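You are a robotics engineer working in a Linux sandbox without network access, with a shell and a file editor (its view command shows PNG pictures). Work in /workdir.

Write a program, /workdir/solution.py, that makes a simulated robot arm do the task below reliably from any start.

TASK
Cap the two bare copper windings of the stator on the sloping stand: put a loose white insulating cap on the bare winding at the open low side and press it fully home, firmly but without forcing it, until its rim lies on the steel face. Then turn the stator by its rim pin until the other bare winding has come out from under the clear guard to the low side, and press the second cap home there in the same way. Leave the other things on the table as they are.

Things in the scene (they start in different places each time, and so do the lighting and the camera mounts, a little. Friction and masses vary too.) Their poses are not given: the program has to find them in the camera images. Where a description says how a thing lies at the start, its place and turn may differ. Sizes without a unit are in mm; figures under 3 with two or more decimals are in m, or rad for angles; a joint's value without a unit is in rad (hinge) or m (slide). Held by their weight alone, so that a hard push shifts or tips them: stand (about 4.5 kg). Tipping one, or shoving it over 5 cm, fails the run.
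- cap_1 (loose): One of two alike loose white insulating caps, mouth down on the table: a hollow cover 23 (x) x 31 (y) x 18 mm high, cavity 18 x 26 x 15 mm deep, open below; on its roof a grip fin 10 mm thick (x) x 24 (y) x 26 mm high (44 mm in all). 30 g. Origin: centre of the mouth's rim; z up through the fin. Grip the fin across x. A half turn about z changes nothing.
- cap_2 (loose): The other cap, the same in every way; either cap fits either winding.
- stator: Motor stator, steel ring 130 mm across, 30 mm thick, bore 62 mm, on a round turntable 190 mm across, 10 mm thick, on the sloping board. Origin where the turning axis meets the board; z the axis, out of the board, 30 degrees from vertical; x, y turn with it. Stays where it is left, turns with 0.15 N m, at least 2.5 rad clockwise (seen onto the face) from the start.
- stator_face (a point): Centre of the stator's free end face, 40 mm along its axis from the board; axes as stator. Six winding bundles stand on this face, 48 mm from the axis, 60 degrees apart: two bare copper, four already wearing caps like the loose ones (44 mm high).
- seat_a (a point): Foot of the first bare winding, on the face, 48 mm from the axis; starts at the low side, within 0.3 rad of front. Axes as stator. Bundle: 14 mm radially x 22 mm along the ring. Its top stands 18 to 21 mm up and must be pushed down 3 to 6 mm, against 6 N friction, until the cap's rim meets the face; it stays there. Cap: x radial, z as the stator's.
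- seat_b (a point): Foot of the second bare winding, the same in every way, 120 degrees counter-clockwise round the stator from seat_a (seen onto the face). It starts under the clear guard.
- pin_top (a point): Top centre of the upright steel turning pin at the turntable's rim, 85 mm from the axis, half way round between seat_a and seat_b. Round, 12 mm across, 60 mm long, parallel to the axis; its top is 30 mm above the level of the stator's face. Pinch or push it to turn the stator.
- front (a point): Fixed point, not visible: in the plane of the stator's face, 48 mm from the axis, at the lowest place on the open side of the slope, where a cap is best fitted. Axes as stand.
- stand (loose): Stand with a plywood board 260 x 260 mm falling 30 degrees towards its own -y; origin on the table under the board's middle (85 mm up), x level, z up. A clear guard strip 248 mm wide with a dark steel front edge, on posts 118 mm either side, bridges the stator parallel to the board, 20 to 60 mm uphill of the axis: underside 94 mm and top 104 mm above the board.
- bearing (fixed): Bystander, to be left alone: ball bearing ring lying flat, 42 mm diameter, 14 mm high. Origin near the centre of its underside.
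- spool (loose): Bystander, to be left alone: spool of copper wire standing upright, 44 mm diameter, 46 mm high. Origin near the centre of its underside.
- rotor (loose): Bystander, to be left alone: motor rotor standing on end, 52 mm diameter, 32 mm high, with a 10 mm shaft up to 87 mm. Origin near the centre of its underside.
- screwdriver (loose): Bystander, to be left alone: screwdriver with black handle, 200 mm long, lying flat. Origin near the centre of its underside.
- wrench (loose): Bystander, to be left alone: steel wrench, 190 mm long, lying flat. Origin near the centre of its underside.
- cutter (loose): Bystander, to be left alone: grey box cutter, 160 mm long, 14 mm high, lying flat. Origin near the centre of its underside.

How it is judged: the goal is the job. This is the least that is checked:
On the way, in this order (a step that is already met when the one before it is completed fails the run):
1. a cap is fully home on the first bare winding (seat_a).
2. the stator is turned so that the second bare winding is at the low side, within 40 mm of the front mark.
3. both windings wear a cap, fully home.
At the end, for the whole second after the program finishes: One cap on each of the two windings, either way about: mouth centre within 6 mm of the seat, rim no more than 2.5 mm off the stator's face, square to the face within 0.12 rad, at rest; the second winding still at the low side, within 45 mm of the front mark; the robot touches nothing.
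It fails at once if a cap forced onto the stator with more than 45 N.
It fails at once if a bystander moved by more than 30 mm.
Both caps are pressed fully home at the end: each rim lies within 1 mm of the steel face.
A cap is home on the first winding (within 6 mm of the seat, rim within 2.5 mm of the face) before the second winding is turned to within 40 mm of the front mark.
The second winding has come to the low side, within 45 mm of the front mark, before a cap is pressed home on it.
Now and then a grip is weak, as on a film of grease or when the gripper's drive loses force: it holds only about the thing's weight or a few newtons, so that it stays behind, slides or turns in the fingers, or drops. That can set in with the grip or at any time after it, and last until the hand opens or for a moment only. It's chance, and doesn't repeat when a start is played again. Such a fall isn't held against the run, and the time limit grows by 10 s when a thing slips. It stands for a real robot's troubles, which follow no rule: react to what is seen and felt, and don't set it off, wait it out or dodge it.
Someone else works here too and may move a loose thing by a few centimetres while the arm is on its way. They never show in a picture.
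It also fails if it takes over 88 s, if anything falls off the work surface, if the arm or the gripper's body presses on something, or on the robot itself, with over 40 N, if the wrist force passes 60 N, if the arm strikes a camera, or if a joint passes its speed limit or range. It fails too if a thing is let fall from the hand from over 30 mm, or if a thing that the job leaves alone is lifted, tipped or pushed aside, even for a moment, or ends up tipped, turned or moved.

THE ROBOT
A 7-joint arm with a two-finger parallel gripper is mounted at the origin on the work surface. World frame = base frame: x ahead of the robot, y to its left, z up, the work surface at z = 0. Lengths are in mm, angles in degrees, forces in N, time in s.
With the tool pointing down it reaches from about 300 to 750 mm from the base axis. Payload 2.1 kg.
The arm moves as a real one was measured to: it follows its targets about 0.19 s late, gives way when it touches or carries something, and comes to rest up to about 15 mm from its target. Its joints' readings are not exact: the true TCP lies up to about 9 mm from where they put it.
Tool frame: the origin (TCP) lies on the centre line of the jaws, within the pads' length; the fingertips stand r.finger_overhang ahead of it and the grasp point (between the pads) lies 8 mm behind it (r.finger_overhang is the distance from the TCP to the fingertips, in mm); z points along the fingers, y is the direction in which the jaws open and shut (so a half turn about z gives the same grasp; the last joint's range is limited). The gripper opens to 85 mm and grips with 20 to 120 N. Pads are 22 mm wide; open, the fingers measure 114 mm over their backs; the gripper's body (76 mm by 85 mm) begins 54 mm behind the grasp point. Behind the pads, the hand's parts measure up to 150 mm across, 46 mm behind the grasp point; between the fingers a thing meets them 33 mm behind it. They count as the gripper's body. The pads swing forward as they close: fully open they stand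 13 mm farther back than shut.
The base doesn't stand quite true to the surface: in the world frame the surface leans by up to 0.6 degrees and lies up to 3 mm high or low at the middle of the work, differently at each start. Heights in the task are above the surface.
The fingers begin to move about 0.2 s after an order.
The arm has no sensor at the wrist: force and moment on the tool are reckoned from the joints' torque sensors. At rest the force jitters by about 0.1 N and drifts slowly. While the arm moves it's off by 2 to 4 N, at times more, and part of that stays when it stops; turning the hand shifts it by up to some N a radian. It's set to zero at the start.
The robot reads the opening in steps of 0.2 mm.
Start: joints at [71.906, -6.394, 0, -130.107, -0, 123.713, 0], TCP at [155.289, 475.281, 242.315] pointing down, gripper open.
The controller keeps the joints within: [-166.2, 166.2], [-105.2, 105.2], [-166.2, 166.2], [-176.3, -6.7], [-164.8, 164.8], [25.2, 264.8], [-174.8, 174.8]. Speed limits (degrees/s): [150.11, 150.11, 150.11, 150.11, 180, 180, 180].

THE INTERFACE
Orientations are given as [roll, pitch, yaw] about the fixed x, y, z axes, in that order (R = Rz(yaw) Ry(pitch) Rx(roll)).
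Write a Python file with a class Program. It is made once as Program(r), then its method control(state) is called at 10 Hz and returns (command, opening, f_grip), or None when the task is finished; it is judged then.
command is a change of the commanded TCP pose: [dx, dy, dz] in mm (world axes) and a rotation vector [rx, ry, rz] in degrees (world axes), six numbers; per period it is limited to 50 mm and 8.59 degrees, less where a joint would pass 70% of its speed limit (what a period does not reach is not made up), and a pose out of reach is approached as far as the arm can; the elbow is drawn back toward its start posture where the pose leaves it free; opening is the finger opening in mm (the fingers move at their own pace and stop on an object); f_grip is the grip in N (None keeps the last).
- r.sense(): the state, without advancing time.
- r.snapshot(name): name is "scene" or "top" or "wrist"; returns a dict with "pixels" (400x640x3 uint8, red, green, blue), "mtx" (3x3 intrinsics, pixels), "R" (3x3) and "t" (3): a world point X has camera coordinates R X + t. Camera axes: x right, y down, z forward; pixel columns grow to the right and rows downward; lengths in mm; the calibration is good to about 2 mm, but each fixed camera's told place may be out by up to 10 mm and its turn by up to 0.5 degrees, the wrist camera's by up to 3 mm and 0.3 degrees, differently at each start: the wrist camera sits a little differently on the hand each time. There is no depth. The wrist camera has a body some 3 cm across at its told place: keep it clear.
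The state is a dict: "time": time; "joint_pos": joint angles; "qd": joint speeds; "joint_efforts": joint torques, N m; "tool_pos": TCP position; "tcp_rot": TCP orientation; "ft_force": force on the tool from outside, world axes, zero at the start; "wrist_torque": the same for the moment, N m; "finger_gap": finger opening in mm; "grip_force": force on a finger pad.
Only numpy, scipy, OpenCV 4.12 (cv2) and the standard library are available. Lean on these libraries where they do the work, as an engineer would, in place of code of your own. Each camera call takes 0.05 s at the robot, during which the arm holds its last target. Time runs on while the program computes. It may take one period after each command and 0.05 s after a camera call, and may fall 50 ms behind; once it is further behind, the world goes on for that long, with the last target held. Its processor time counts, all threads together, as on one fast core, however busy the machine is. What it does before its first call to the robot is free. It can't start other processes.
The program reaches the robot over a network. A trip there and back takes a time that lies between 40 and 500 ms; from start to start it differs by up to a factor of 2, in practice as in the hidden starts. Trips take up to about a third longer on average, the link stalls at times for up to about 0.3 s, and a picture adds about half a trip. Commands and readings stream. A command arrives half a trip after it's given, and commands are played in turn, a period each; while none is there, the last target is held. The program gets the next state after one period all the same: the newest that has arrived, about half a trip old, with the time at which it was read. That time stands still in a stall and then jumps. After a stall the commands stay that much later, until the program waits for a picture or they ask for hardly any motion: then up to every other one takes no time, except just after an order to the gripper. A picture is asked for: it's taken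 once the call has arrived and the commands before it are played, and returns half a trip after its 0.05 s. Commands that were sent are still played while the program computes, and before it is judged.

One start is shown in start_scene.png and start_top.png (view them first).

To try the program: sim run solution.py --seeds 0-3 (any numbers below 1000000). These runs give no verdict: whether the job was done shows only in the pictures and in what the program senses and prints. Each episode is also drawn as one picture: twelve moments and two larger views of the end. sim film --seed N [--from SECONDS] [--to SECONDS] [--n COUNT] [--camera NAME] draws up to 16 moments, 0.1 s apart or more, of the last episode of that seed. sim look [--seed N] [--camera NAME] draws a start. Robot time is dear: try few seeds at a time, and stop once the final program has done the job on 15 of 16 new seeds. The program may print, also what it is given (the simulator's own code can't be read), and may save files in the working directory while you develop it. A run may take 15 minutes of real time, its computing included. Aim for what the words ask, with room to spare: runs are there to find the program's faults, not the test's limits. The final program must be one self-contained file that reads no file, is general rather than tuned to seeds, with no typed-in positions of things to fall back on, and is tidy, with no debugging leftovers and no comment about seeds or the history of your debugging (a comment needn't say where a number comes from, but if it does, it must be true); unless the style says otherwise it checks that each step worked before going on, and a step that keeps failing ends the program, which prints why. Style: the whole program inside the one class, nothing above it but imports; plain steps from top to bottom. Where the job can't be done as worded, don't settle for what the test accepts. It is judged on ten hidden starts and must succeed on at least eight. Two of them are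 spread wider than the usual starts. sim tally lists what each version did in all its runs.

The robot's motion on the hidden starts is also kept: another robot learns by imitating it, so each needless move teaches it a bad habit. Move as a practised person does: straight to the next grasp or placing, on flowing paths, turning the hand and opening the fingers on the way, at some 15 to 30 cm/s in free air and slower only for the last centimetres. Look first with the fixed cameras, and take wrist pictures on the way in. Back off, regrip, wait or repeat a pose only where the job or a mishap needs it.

View /workdir/start_scene.png

View /workdir/start_top.png

```bash
cd /workdir; ls -la; sim --help; sim run --help; sim look --help; sim film --help; nproc; python3 -c "import cv2,scipy,numpy;print(cv2.__version__,scipy.__version__,numpy.__version__)"; pip list 2>/dev/null
```

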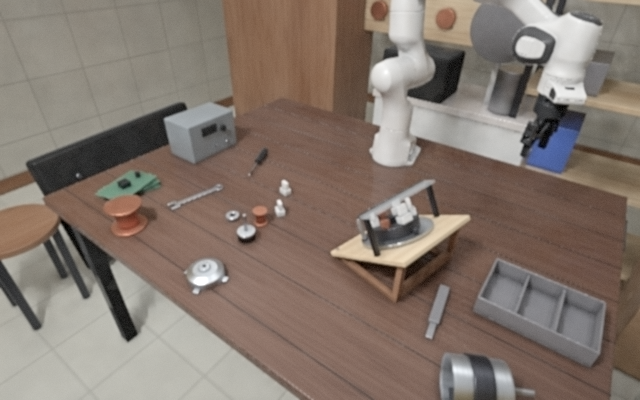

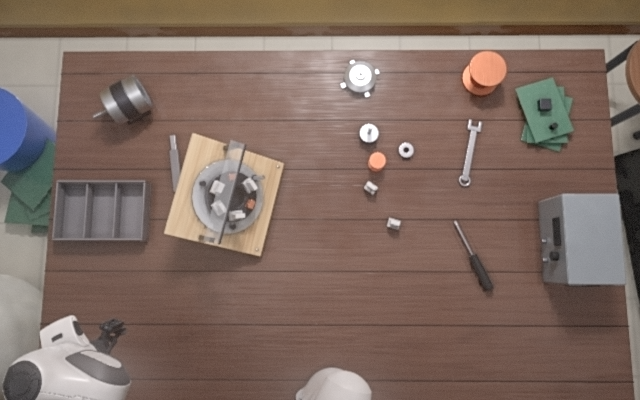

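```text
total 680
drwxr-xr-x  3 agent agent   4096 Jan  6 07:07 .
drwxr-xr-x 23 root  root    4096 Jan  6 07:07 ..
drwxr-xr-x  2 agent agent   4096 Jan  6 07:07 pics
-rw-r--r--  1 agent agent 341798 Jan  1  1970 start_scene.png
-rw-r--r--  1 agent agent 337923 Jan  1  1970 start_top.png
usage: sim [-h] {run,look,film,tally} ...

positional arguments:
  {run,look,film,tally}

options:
  -h, --help            show this help message and exit
usage: sim run [-h] [--seeds SEEDS] [--film] program

positional arguments:
  program

options:
  -h, --help     show this help message and exit
  --seeds SEEDS
  --film
usage: sim look [-h] [--seed SEED] [--camera CAMERA]

options:
  -h, --help       show this help message and exit
  --seed SEED
  --camera CAMERA
usage: sim film [-h] [--seed SEED] [--from START] [--to STOP] [--n N]
                [--camera CAMERA]

options:
  -h, --help       show this help message and exit
  --seed SEED
  --from START
  --to STOP
  --n N
  --camera CAMERA
4
4.12.0 1.16.1 2.3.5
```

```bash
cd /workdir; for s in 0 1 2 3 4 5; do sim look --seed $s; done; sim look --seed 0 --camera wrist; ls pics; python3 -c "import matplotlib" ; python3 -c "import PIL"
```

```text
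picture: /workdir/pics/look_1.png
picture: /workdir/pics/look_2.png
picture: /workdir/pics/look_3.png
picture: /workdir/pics/look_4.png
picture: /workdir/pics/look_5.png
picture: /workdir/pics/look_6.png
picture: /workdir/pics/look_7.png
look_1.png
look_2.png
look_3.png
look_4.png
look_5.png
look_6.png
look_7.png
Traceback (most recent call last):
  File "<string>", line 1, in <module>
    import matplotlib
ModuleNotFoundError: No module named 'matplotlib'
```

View /workdir/pics/look_1.png

View /workdir/pics/look_2.png

View /workdir/pics/look_7.png

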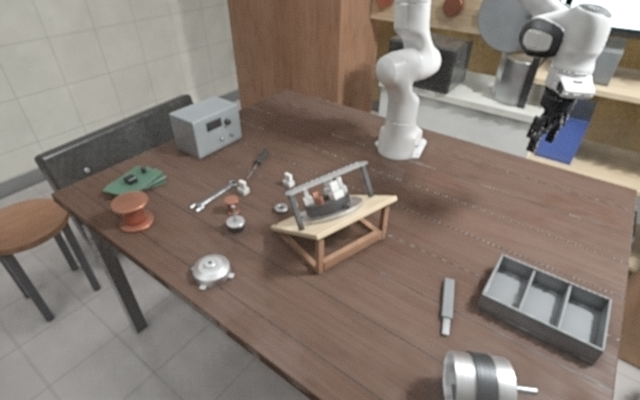

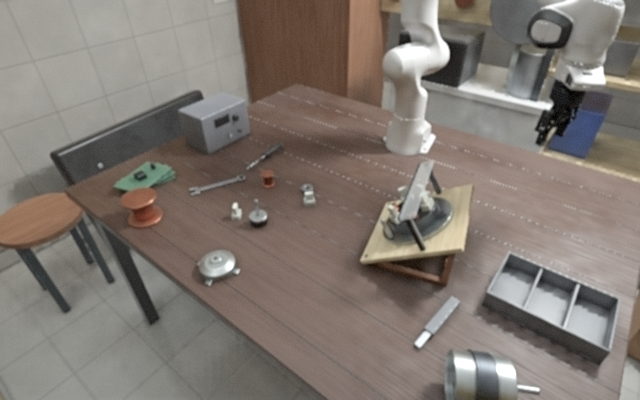

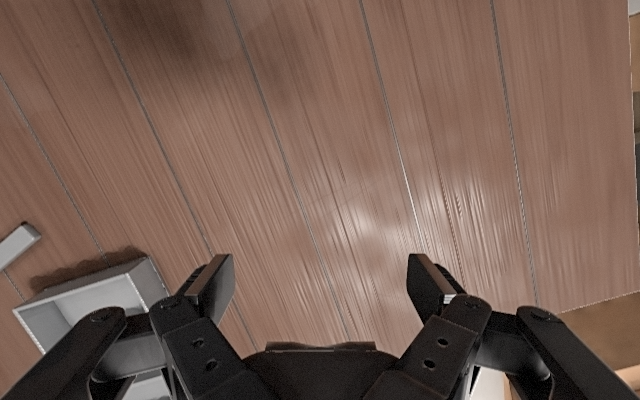

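```bash
cd /workdir; mkdir -p dev data; cat > dev/probe0.py <<'E'
import numpy as np, pickle, time, os
class Program:
    def __init__(s,r):
        s.r=r
    def control(s,st):
        d={n:s.r.snapshot(n) for n in ('scene','top','wrist')}
        d['st']=st
        k=len([f for f in os.listdir('/workdir/data') if f.startswith('s0_')])
        pickle.dump(d,open('/workdir/data/s0_%d_%d.pkl'%(k,int(d['top']['t'][0]*1000)%100000),'wb'))
        print(st, s.r.finger_overhang, [a for a in dir(s.r) if a[0]!='_'], s.r.sense()['time'])
        for n in ('scene','top','wrist'): print(n,{a:np.round(b,3).tolist() for a,b in d[n].items() if a!='pixels'})
        return None
E
time sim run dev/probe0.py --seeds 0-1; ls data
```

```text
seed 0: ran (1.77 s)
  peaks (forces smoothed over 0.04 s; joint_speed as a share of its limit): {'wrist_N': 0.05, 'joint_speed': 0.0}
  printed:
    {'time': 0.0, 'joint_pos': array([ 7.19059498e+01, -6.28803863e+00,  4.83164518e-04, -1.30134232e+02,
           -7.96577125e-06,  1.23721954e+02,  4.74385252e-04]), 'qd': array([-0.19324136, -0.08914843, -0.1819528 , -0.01110229,  0.08271728,
            0.30762993,  0.0409972 ]), 'joint_efforts': array([ -0.10487125, -27.08172788,  -0.16650841,  23.09582903,
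             0.65896812,   2.45104436,   0.08014226]), 'tool_pos': array([155.18689801, 474.97506143, 241.18915505]), 'tcp_rot': array([1.79999939e+02, 1.24239059e-01, 7.19059600e+01]), 'ft_force': array([0., 0., 0.]), 'wrist_torque': array([-0.00224233, -0.00145042, -0.00337282]), 'grip_force': 0.0, 'finger_gap': 85.491} 11.0 ['PlanningError', 'finger_overhang', 'sense', 'snapshot'] 0.4417
    scene {'mtx': [[378.497, 0.0, 319.417], [0.0, 378.497, 196.72], [0.0, 0.0, 1.0]], 'R': [[-0.594, 0.804, 0.015], [0.472, 0.364, -0.803], [-0.651, -0.47, -0.596]], 't': [298.338, -175.475, 1496.252]}
    top {'mtx': [[510.656, 0.0, 318.722], [0.0, 510.656, 189.174], [0.0, 0.0, 1.0]], 'R': [[0.008, -1.0, -0.005], [-0.986, -0.007, -0.169], [0.169, 0.006, -0.986]], 't': [16.679, 549.8, 1330.654]}
    wrist {'mtx': [[289.132, 0.0, 321.374], [0.0, 289.132, 202.956], [0.0, 0.0, 1.0]], 'R': [[-0.951, 0.31, 0.001], [0.298, 0.915, 0.271], [0.083, 0.258, -0.963]], 't': [-1.619, -516.13, 243.481]}
seed 1: ran (1.63 s)
  peaks (forces smoothed over 0.04 s; joint_speed as a share of its limit): {'wrist_N': 0.04, 'joint_speed': 0.0}
  printed:
    {'time': 0.0, 'joint_pos': array([ 7.19062458e+01, -6.28621875e+00,  5.88793242e-05, -1.30133971e+02,
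            8.70787672e-05,  1.23722793e+02, -1.17950374e-04]), 'qd': array([-0.17553998, -0.00945312,  0.20732606,  0.16287355,  0.12180067,
            0.13897394,  0.11198678]), 'joint_efforts': array([ -0.25976087, -26.81426894,  -0.32093524,  23.23171845,
             0.70786448,   2.48907889,   0.07902757]), 'tool_pos': array([155.18850034, 474.97760988, 241.17662469]), 'tcp_rot': array([-1.79999934e+02,  1.24959369e-01,  7.19063739e+01]), 'ft_force': array([0., 0., 0.]), 'wrist_torque': array([ 0.00332833, -0.00761508,  0.002253  ]), 'grip_force': 0.0, 'finger_gap': 85.491} 11.0 ['PlanningError', 'finger_overhang', 'sense', 'snapshot'] 0.3167
    scene {'mtx': [[378.497, 0.0, 319.417], [0.0, 378.497, 196.72], [0.0, 0.0, 1.0]], 'R': [[-0.621, 0.784, -0.011], [0.479, 0.368, -0.797], [-0.62, -0.5, -0.604]], 't': [335.495, -207.986, 1479.64]}
    top {'mtx': [[510.656, 0.0, 318.722], [0.0, 510.656, 189.174], [0.0, 0.0, 1.0]], 'R': [[0.014, -1.0, 0.021], [-0.986, -0.018, -0.166], [0.166, -0.018, -0.986]], 't': [9.22, 548.041, 1309.984]}
    wrist {'mtx': [[289.132, 0.0, 321.374], [0.0, 289.132, 202.956], [0.0, 0.0, 1.0]], 'R': [[-0.951, 0.31, 0.001], [0.298, 0.915, 0.271], [0.083, 0.258, -0.963]], 't': [-1.623, -516.128, 243.48]}
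2 run
s0_0_9220.pkl
s0_1_16678.pkl

real	0m3.198s
user	0m0.033s
sys	0m0.000s
```

```bash
cd /workdir; sed -i 's/^        print.*//; s/^        for n in.*//' dev/probe0.py; for s in $(seq 2 19); do sim run dev/probe0.py --seeds $s >/dev/null; done; ls data; cat > dev/mont.py <<'E'
import pickle,glob,cv2,numpy as np
fs=sorted(glob.glob('data/s0_*'),key=lambda f:int(f.split('_')[1]))
ims=[pickle.load(open(f,'rb'))['top']['pixels'][30:330,100:540,::-1] for f in fs]
cv2.imwrite('pics/m.png',np.vstack([np.hstack(ims[i:i+4]) for i in range(0,20,4)]))
E
python3 dev/mont.py
```

View /workdir/pics/m.png

```text
s0_0_9220.pkl
s0_10_69954.pkl
s0_11_41970.pkl
s0_12_34131.pkl
s0_13_49329.pkl
s0_14_42854.pkl
s0_15_37928.pkl
s0_16_37055.pkl
s0_17_12886.pkl
s0_18_32920.pkl
s0_19_19239.pkl
s0_1_16678.pkl
s0_2_49831.pkl
s0_3_4203.pkl
s0_4_29674.pkl
s0_5_15921.pkl
s0_6_98460.pkl
s0_7_23007.pkl
s0_8_9037.pkl
s0_9_28881.pkl
```

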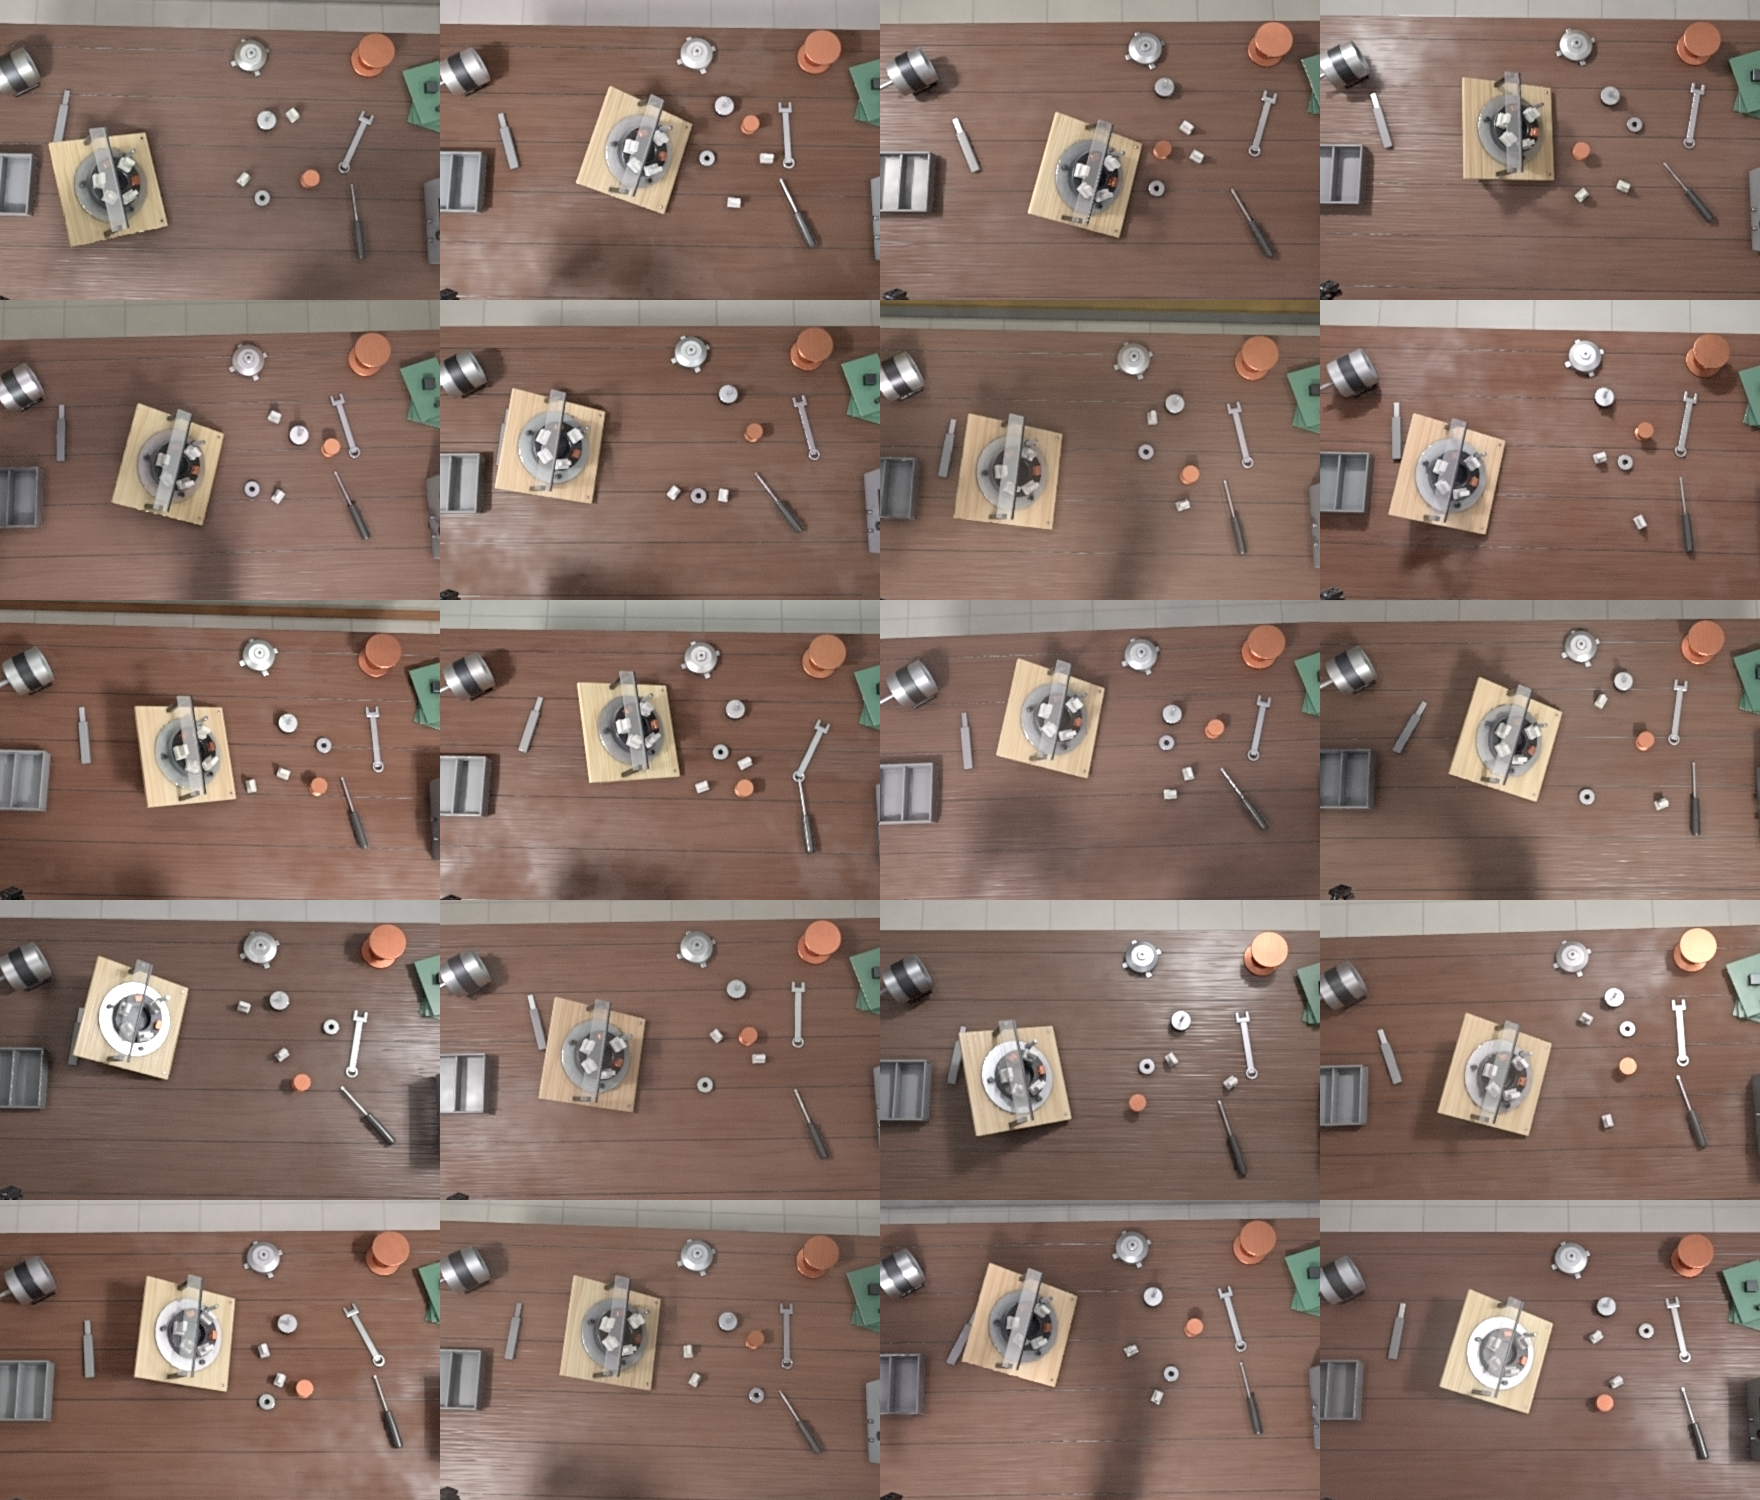

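```bash
cd /workdir; cat > dev/mont.py <<'E'
import pickle,glob,cv2,numpy as np
fs=sorted(glob.glob('data/s0_*'),key=lambda f:int(f.split('_')[1]))
ims=[cv2.resize(pickle.load(open(fs[i],'rb'))['top']['pixels'][90:290,150:470,::-1],None,fx=3,fy=3,interpolation=cv2.INTER_CUBIC) for i in (3,13,14,19)]
cv2.imwrite('pics/m.png',np.vstack([np.hstack(ims[i:i+2]) for i in range(0,4,2)]))
from scipy.spatial.transform import Rotation as Ro
for f in fs[:6]:
    d=pickle.load(open(f,'rb'));w=d['wrist'];st=d['st']
    R=Ro.from_euler('xyz',st['tcp_rot'],degrees=True).as_matrix()
    print(np.round(R.T@(-w['R'].T@w['t']-st['tool_pos']),2), np.round(Ro.from_matrix(R.T@w['R'].T).as_euler('xyz',degrees=True),2), -d['top']['R'].T@d['top']['t'])
ims=[pickle.load(open(f,'rb'))['wrist']['pixels'][230:400,140:520,::-1] for f in fs[:12]]
cv2.imwrite('pics/m2.png',np.vstack([np.hstack(ims[i:i+3]) for i in range(0,12,3)]))
E
python3 dev/mont.py
```

View /workdir/pics/m.png

View /workdir/pics/m2.png

```text
[ -68.99   -1.74 -132.74] [-1.583e+01  4.000e-02 -9.005e+01] [ 322.87186178   42.93829724 1382.1732216 ]
[ -68.99   -1.73 -132.74] [-1.583e+01  4.000e-02 -9.005e+01] [ 317.26856039   12.17943055 1404.41778343]
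[ -69.     -1.74 -132.74] [-1.582e+01  4.000e-02 -9.005e+01] [ 310.31713803    1.99580748 1385.05415901]
[ -69.     -1.73 -132.74] [-1.583e+01  4.000e-02 -9.005e+01] [ 327.14517995    4.26766169 1413.80377058]
[ -69.     -1.73 -132.74] [-1.583e+01  4.000e-02 -9.005e+01] [ 337.19820862   14.9037737  1406.72899746]
[ -68.99   -1.74 -132.74] [-1.583e+01  4.000e-02 -9.005e+01] [ 317.61489384    7.80548109 1410.42944653]
```

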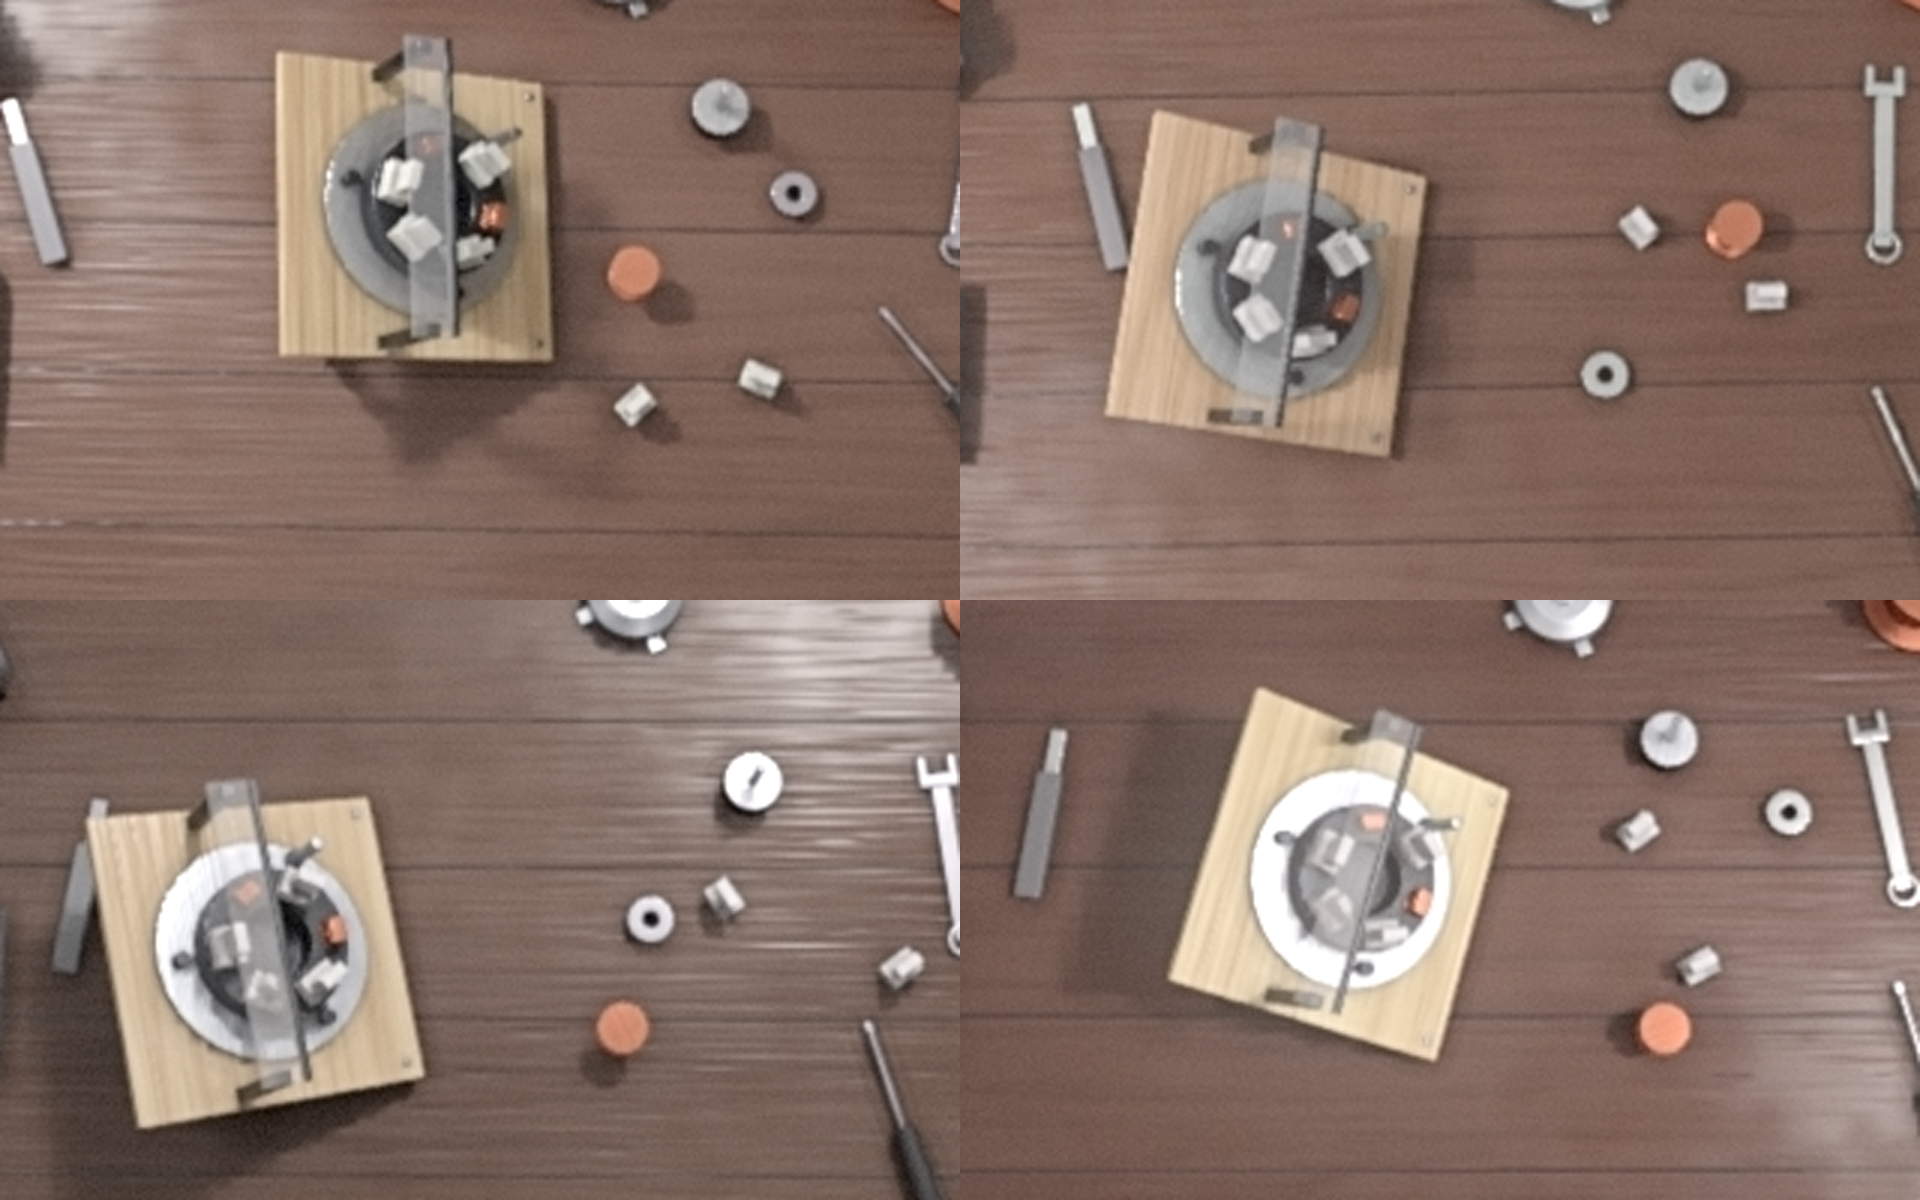

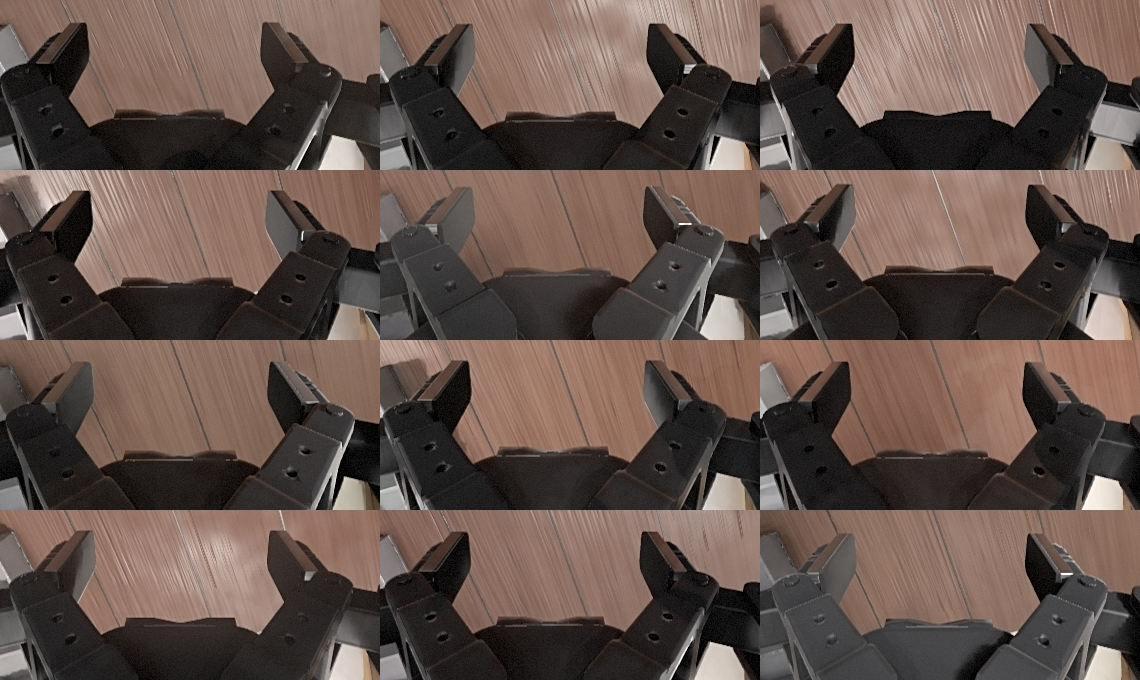

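```bash
cd /workdir; cat > dev/coarse.py <<'E'
import pickle,glob,cv2,numpy as np,time
from scipy.spatial.transform import Rotation as Ro
from scipy.optimize import least_squares
def project(im,P):
    c=P@im['R'].T+im['t']; u=c@im['mtx'].T; return u[...,:2]/u[...,2:]
def onplane(im,uv,p0,n):
    o=-im['R'].T@im['t']; uv=np.asarray(uv,float)
    d=np.concatenate([uv,np.ones(uv.shape[:-1]+(1,))],-1)@np.linalg.inv(im['mtx']).T@im['R']
    return o+d*(((np.asarray(p0)-o)@n)/(d@n))[...,None]
def board(p):
    return np.array([p[0],p[1],85.]),Ro.from_euler('xz',[30,p[2]],degrees=True).as_matrix()
def find_stand(im):
    hsv=cv2.cvtColor(cv2.GaussianBlur(im['pixels'],(0,0),0.8),cv2.COLOR_RGB2HSV)
    m=cv2.inRange(hsv,(13,50,110),(30,190,255))
    m=cv2.morphologyEx(m,cv2.MORPH_OPEN,np.ones((3,3),np.uint8))
    n,lab,st,ce=cv2.connectedComponentsWithStats(cv2.dilate(m,np.ones((15,15),np.uint8)))
    best=None
    for i in range(1,n):
        if st[i,4]<2000: continue
        pts=cv2.findNonZero(((lab==i)&(m>0)).astype(np.uint8))
        hull=cv2.convexHull(pts)[:,0].astype(float)
        e=np.vstack([np.linspace(a,b,max(1,int(np.linalg.norm(a-b)/3)),endpoint=False) for a,b in zip(hull,np.roll(hull,-1,0))])
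        c=onplane(im,e.mean(0),[0,0,85],np.array([0,0,1.]))
        def res(p):
            o,R=board(p); q=(onplane(im,e,o,R[:,2])-o)@R
            return np.abs(q[:,:2]).max(1)-130
        for y in (-30,30):
            f=least_squares(res,[c[0],c[1],y],loss='soft_l1',max_nfev=20)
            s=np.mean(np.abs(f.fun))
            if best is None or s<best[0]: best=(s,f.x)
    return best
def find_caps(im):
    px=cv2.GaussianBlur(im['pixels'],(0,0),0.6).astype(np.float32)
    w=px.min(2)
    bg=cv2.medianBlur(w.astype(np.uint8),31).astype(np.float32)
    m=((w-bg)>35).astype(np.uint8)
    m=cv2.morphologyEx(m,cv2.MORPH_OPEN,np.ones((3,3),np.uint8))
    out=[]
    for c in cv2.findContours(m,cv2.RETR_EXTERNAL,cv2.CHAIN_APPROX_NONE)[0]:
        if len(c)<15: continue
        P=onplane(im,c[:,0],[0,0,18],np.array([0,0,1.]))[:,:2].astype(np.float32)
        (x,y),(a,b),ang=cv2.minAreaRect(P)
        if a>b: a,b,ang=b,a,ang+90
        if 250<np.hypot(x,y)<800 and x>200 and 15<a<45 and 22<b<50: out.append((x,y,a,b,ang%180,cv2.contourArea(P)/a/b))
    return np.array(out)
if __name__=='__main__':
  np.set_printoptions(precision=2,suppress=True)
  fs=sorted(glob.glob('data/s0_*'),key=lambda f:int(f.split('_')[1]))
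  for f in fs:
    im=pickle.load(open(f,'rb'))['top'];t=time.time()
    s=find_stand(im);c=find_caps(im)
    c=c[np.hypot(*(c[:,:2]-s[1][:2]).T)>140]
    print(f,s,time.time()-t);print(c)
E
python3 dev/coarse.py
```

```text
data/s0_0_9220.pkl (np.float64(3.395304317297609), array([468.39, 294.09,  14.56])) 0.05348634719848633
[[ 296.7  -742.04   29.38   30.04   85.39    0.59]
 [ 451.78  -99.87   37.59   37.8     0.92    0.8 ]
 [ 500.75  -49.22   25.26   35.4    53.78    0.77]
 [ 624.23  349.94   16.71   38.29    1.11    0.89]
 [ 680.23 -182.17   32.15   33.45  134.48    0.83]]
data/s0_1_16678.pkl (np.float64(4.559185803214675), array([564.32,  77.87, -18.97])) 0.038537025451660156
[[ 306.51 -568.9    23.15   34.09   90.47    0.52]
 [ 424.22   15.64   25.67   32.36   74.38    0.55]
 [ 433.4   616.53   19.06   41.69    0.44    0.79]
 [ 438.08 -182.8    27.27   35.28  179.17    0.89]
 [ 440.85  536.26   32.72   39.01    0.44    0.82]
 [ 496.22 -567.29   19.45   48.65   55.34    0.57]
 [ 495.33  230.88   24.22   30.66  162.05    0.58]
 [ 560.01 -274.35   27.94   39.      0.41    0.88]
 [ 558.89 -110.51   40.91   41.65   45.32    0.79]
 [ 660.17 -233.82   36.21   37.52   88.85    0.84]
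 [ 723.     31.     21.95   42.04  153.08    0.74]
 [ 742.54  156.13   28.02   38.5    71.46    0.52]]
data/s0_2_49831.pkl (np.float64(3.6830861301075513), array([494.15,  74.64, -13.82])) 0.03437232971191406
[[ 313.03 -566.3    25.15   30.72   90.12    0.53]
 [ 417.54  227.79   24.61   32.2    89.97    0.56]
 [ 470.83 -103.68   37.46   37.89   89.13    0.83]
 [ 505.67 -564.83   16.79   37.44   55.5     0.63]
 [ 557.78 -213.81   28.44   32.28  152.27    0.85]
 [ 638.41 -188.82   30.3    33.19  142.92    0.8 ]
 [ 663.53  162.98   28.37   37.31   72.86    0.49]]
data/s0_3_4203.pkl (np.float64(3.3594136476323784), array([597.1 ,  90.45,   2.38])) 0.03541874885559082
[[ 306.81 -577.8    18.78   26.78   87.42    0.64]
 [ 414.86  605.59   24.62   49.61    0.85    0.79]
 [ 415.09  682.76   27.36   45.18    0.85    0.85]
 [ 417.39  527.61   32.82   46.81    0.85    0.83]
 [ 434.25 -105.63   24.97   35.02   45.56    0.79]
 [ 459.6  -219.25   25.2    34.35  158.75    0.81]
 [ 509.9   527.53   30.66   45.13    0.83    0.83]
 [ 511.54  605.51   25.11   44.98    0.83    0.8 ]
 [ 632.38 -252.08   34.15   39.23    0.81    0.83]]
data/s0_4_29674.pkl (np.float64(2.9152813984642694), array([542.93, 139.04, -15.04])) 0.027597427368164062
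[[ 288.84 -627.31   23.69   29.21  173.97    0.61]
 [ 462.6   294.3    21.16   39.35  127.27    0.54]
 [ 460.54 -144.18   26.18   35.15   53.85    0.77]
 [ 481.77  -75.56   38.32   38.36   88.28    0.81]
 [ 595.84 -300.23   35.95   37.01   86.36    0.76]
 [ 630.88   14.31   25.04   31.19   88.24    0.43]
 [ 683.38 -145.76   30.95   33.47  159.26    0.79]
 [ 719.48  231.68   26.84   41.95   34.52    0.57]]
data/s0_5_15921.pkl (np.float64(2.5451857361096786), array([569.67, 289.6 ,  -8.31])) 0.03429770469665527
[[ 301.18 -564.71   21.37   25.97   85.63    0.58]
 [ 428.17  617.98   16.35   25.17  179.44    0.82]
 [ 441.9   210.15   24.6    27.31  179.44    0.51]
 [ 446.38 -162.59   24.57   35.64   88.21    0.87]
 [ 445.71  -95.69   38.25   38.41   88.87    0.82]
 [ 453.94  -26.36   25.06   36.41   59.51    0.79]
 [ 484.05  449.73   21.97   28.6    92.28    0.57]
 [ 487.79 -564.17   19.17   34.46   85.72    0.6 ]
 [ 548.92  529.83   33.63   39.61  179.42    0.8 ]
 [ 735.82  295.55   17.86   40.77  163.06    0.75]]
data/s0_6_98460.pkl (np.float64(4.216079088686682), array([515.71, 233.59,  -4.51])) 0.06127524375915527
[[ 447.74 -217.93   22.67   35.55    9.31    0.78]
 [ 593.17 -117.41   35.9    36.23   91.28    0.88]
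 [ 675.3   361.16   21.97   25.81   93.62    0.73]
 [ 690.94 -135.06   22.21   40.31   90.14    0.88]]
data/s0_7_23007.pkl (np.float64(1.5198978453039824), array([497.26, 267.52,  -9.11])) 0.03218841552734375
[[ 376.98  188.55   27.94   44.1    81.5     0.5 ]
 [ 397.76 -234.11   26.48   33.87  116.71    0.83]
 [ 407.43  423.66   26.19   33.98  170.6     0.56]
 [ 414.75  532.71   24.38   43.92    1.7     0.5 ]
 [ 502.67  528.82   19.43   33.9     1.62    0.68]
 [ 559.28 -195.3    36.13   38.41    1.59    0.85]
 [ 570.55 -125.77   24.91   34.75   15.85    0.75]
 [ 604.37  152.84   17.77   30.66  165.31    0.51]
 [ 668.32  385.75   20.28   25.58    1.52    0.78]]
data/s0_8_9037.pkl (np.float64(4.106461317993771), array([553.68, 104.78,   8.75])) 0.028721094131469727
[[ 300.55 -645.91   26.65   29.17    1.11    0.6 ]
 [ 414.75  506.13   27.25   29.69    1.19    0.6 ]
 [ 431.02  197.89   30.31   32.78    2.46    0.55]
 [ 455.76  -11.31   27.57   30.31    1.2     0.58]
 [ 480.56  -71.56   24.96   36.06   91.21    0.83]
 [ 515.85 -159.21   27.63   33.15  161.67    0.82]
 [ 546.46  498.75   16.54   37.33   94.36    0.8 ]
 [ 598.96 -273.87   39.32   40.36   89.32    0.81]
 [ 690.06   22.08   20.32   36.42  135.43    0.66]
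 [ 682.17  242.25   34.83   39.51    1.34    0.59]
 [ 719.93  123.43   23.43   36.95    1.36    0.83]]
data/s0_9_28881.pkl (np.float64(4.446483210049246), array([637.17, 114.91,   7.42])) 0.029151439666748047
[[ 309.81 -565.32   21.02   23.05   86.75    0.56]
 [ 436.66  616.23   21.67   41.57    0.85    0.85]
 [ 444.61  537.81   35.26   41.13    0.85    0.84]
 [ 502.56 -559.64   17.62   38.85   61.24    0.64]
 [ 500.    -80.33   25.81   35.54   19.26    0.84]
 [ 500.14 -193.75   38.21   46.52    0.83    0.71]
 [ 524.37  215.54   28.77   31.66   99.02    0.52]
 [ 541.28    0.74   27.61   32.84    0.81    0.61]
 [ 567.28 -198.16   26.9    39.95   27.42    0.8 ]
 [ 597.32 -130.59   38.47   42.02   89.87    0.81]
 [ 770.58   42.63   29.15   45.03    0.72    0.52]]
data/s0_10_69954.pkl (np.float64(3.3424916503599715), array([655.5 , 168.11, -13.28])) 0.029282808303833008
[[ 436.31  536.62   21.95   33.93  178.11    0.49]
 [ 452.92 -137.94   24.66   32.4   177.04    0.91]
 [ 506.57 -188.53   26.41   34.41  100.6     0.83]
 [ 581.83  325.54   22.3    40.85  126.83    0.58]
 [ 595.71 -134.6    38.46   39.5    87.14    0.8 ]
 [ 739.2    44.62   19.78   43.89   88.17    0.52]]
data/s0_11_41970.pkl (np.float64(4.279920702051219), array([558.57, 119.03, -16.75])) 0.028151988983154297
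[[ 287.46 -633.03   23.8    29.49  179.92    0.61]
 [ 397.48 -293.01   22.41   37.83   21.4     0.73]
 [ 421.81   59.51   27.34   32.79  179.87    0.55]
 [ 417.39  -90.6    38.18   40.99   89.25    0.78]
 [ 485.38  275.38   23.74   45.95  125.61    0.53]
 [ 686.57 -134.28   24.97   40.4    58.82    0.76]
 [ 719.21   83.6    20.34   31.15  179.74    0.79]
 [ 735.03  203.83   30.96   38.61   66.01    0.56]]
data/s0_12_34131.pkl (np.float64(14.185918853962912), array([629.98, 257.69, -10.78])) 0.05457639694213867
[[ 303.96 -627.97   31.14   32.52   95.73    0.6 ]
 [ 504.56  188.89   30.27   36.07   77.55    0.54]
 [ 554.83 -133.09   24.98   35.45   45.38    0.79]
 [ 558.25  419.95   30.33   38.06  172.41    0.55]
 [ 635.01 -267.91   38.5    39.84   88.64    0.83]
 [ 688.9   -28.11   26.26   34.16  162.15    0.81]
 [ 730.33  142.29   25.05   34.78   91.17    0.59]]
data/s0_13_49329.pkl (np.float64(1.984840234596355), array([553.2 , 207.81,  -8.36])) 0.026623964309692383
[[ 315.97 -560.01   18.71   23.88   89.02    0.6 ]
 [ 432.3   627.9    32.78   47.06  178.99    0.91]
 [ 479.76  -84.64   38.51   41.15  178.96    0.77]
 [ 508.12 -557.96   17.52   36.86   56.89    0.59]
 [ 546.92  547.37   33.56   43.36  178.94    0.88]
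 [ 548.97 -235.59   22.32   36.3   178.92    0.94]
 [ 614.7  -120.61   27.68   31.8   126.03    0.82]
 [ 716.38  320.55   26.59   32.88   81.46    0.6 ]]
data/s0_14_42854.pkl (np.float64(2.7859766791839635), array([508.18, 256.34,  12.2 ])) 0.04774951934814453
[[ 301.96 -625.22   21.16   42.52  133.58    0.55]
 [ 376.88  363.34   29.29   34.99  101.81    0.56]
 [ 416.49  139.31   27.2    31.21    8.64    0.55]
 [ 509.18 -308.95   24.93   36.55   38.5     0.75]
 [ 549.7   -81.92   38.52   40.92    0.53    0.8 ]
 [ 570.61 -149.03   25.45   33.25  124.7     0.6 ]
 [ 645.98  188.59   25.66   27.56    1.4     0.61]
 [ 638.53  420.96   24.75   36.75   92.98    0.63]
 [ 666.13  307.86   17.     33.39    0.52    0.81]]
data/s0_15_37928.pkl (np.float64(3.2918061955122204), array([514.33, 130.71, -15.91])) 0.05987668037414551
[[ 302.98 -628.91   28.63   28.71   88.67    0.62]
 [ 376.15   67.13   26.75   29.69  178.64    0.6 ]
 [ 394.48 -157.02   25.57   33.6   101.51    0.82]
 [ 433.15  290.45   25.39   47.57  123.62    0.5 ]
 [ 541.78 -219.89   41.55   43.93  178.44    0.81]
 [ 600.9     3.33   22.17   30.96   88.46    0.6 ]
 [ 645.4  -223.82   41.43   42.75   87.22    0.79]
 [ 664.79   98.62   29.87   32.17   14.81    0.54]
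 [ 690.01  221.37   25.82   40.23   30.27    0.58]
 [ 679.59 -110.83   24.42   33.46  147.82    0.61]]
data/s0_16_37055.pkl (np.float64(4.472169284132113), array([610.86, 115.6 ,  -6.21])) 0.035169363021850586
[[ 299.19 -653.68   30.88   33.15  179.94    0.57]
 [ 415.21  499.03   16.07   34.99   93.49    0.74]
 [ 443.34  -91.65   40.27   40.28   89.88    0.78]
 [ 480.26 -193.86   40.77   41.39  134.15    0.79]
 [ 490.89   31.54   32.67   35.09  179.87    0.53]
 [ 502.53 -128.64   25.48   36.41   70.63    0.8 ]
 [ 525.5   247.38   34.1    36.35  175.42    0.5 ]
 [ 536.3   497.     19.09   39.1    93.56    0.79]
 [ 584.34  -86.15   25.96   38.39  104.09    0.79]
 [ 787.02  105.5    26.51   34.    179.78    0.87]]
data/s0_17_12886.pkl (np.float64(3.1117454095006694), array([595.51, 150.92,  -5.62])) 0.051268815994262695
[[ 417.11  541.85   19.02   38.32    1.52    0.89]
 [ 449.97 -242.58   37.33   37.64  154.55    0.79]
 [ 483.48 -555.23   18.67   41.16   58.83    0.54]
 [ 488.65  -72.5    23.47   35.28   60.25    0.77]
 [ 505.05  284.86   25.21   27.76   91.56    0.59]
 [ 567.13  -52.06   23.46   35.1    97.88    0.85]
 [ 765.18  138.43   21.74   36.9   165.16    0.76]]
data/s0_18_32920.pkl (np.float64(1.7358609668980554), array([623.73, 220.6 , -14.56])) 0.03361177444458008
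[[ 437.63 -132.     25.04   34.23   65.      0.83]
 [ 487.71  156.14   27.29   32.48  178.92    0.46]
 [ 500.61 -173.02   38.06   38.56   87.84    0.8 ]
 [ 558.86  421.16   19.97   43.9    64.68    0.76]
 [ 566.21  -65.59   24.11   34.74   20.95    0.8 ]
 [ 637.68 -247.19   21.6    39.19  151.52    0.46]
 [ 718.87   99.47   20.31   38.09  151.72    0.51]]
data/s0_19_19239.pkl (np.float64(24.792764668897412), array([577.98, 122.47, -14.97])) 0.03748297691345215
[[ 319.46 -622.02   27.33   34.82   95.39    0.55]
 [ 445.71   60.08   29.14   34.18   72.01    0.51]
 [ 456.34 -158.11   38.     38.19    0.29    0.8 ]
 [ 512.45 -193.27   24.59   30.76   88.86    0.76]
 [ 500.8   277.94   24.81   49.61  128.09    0.51]
 [ 638.5  -137.18   24.62   36.18   40.34    0.8 ]
 [ 657.15 -275.55   38.9    40.22   88.35    0.78]
 [ 738.24   90.98   15.46   39.49  152.96    0.67]
 [ 760.08  213.36   30.18   45.29   27.94    0.48]]
```

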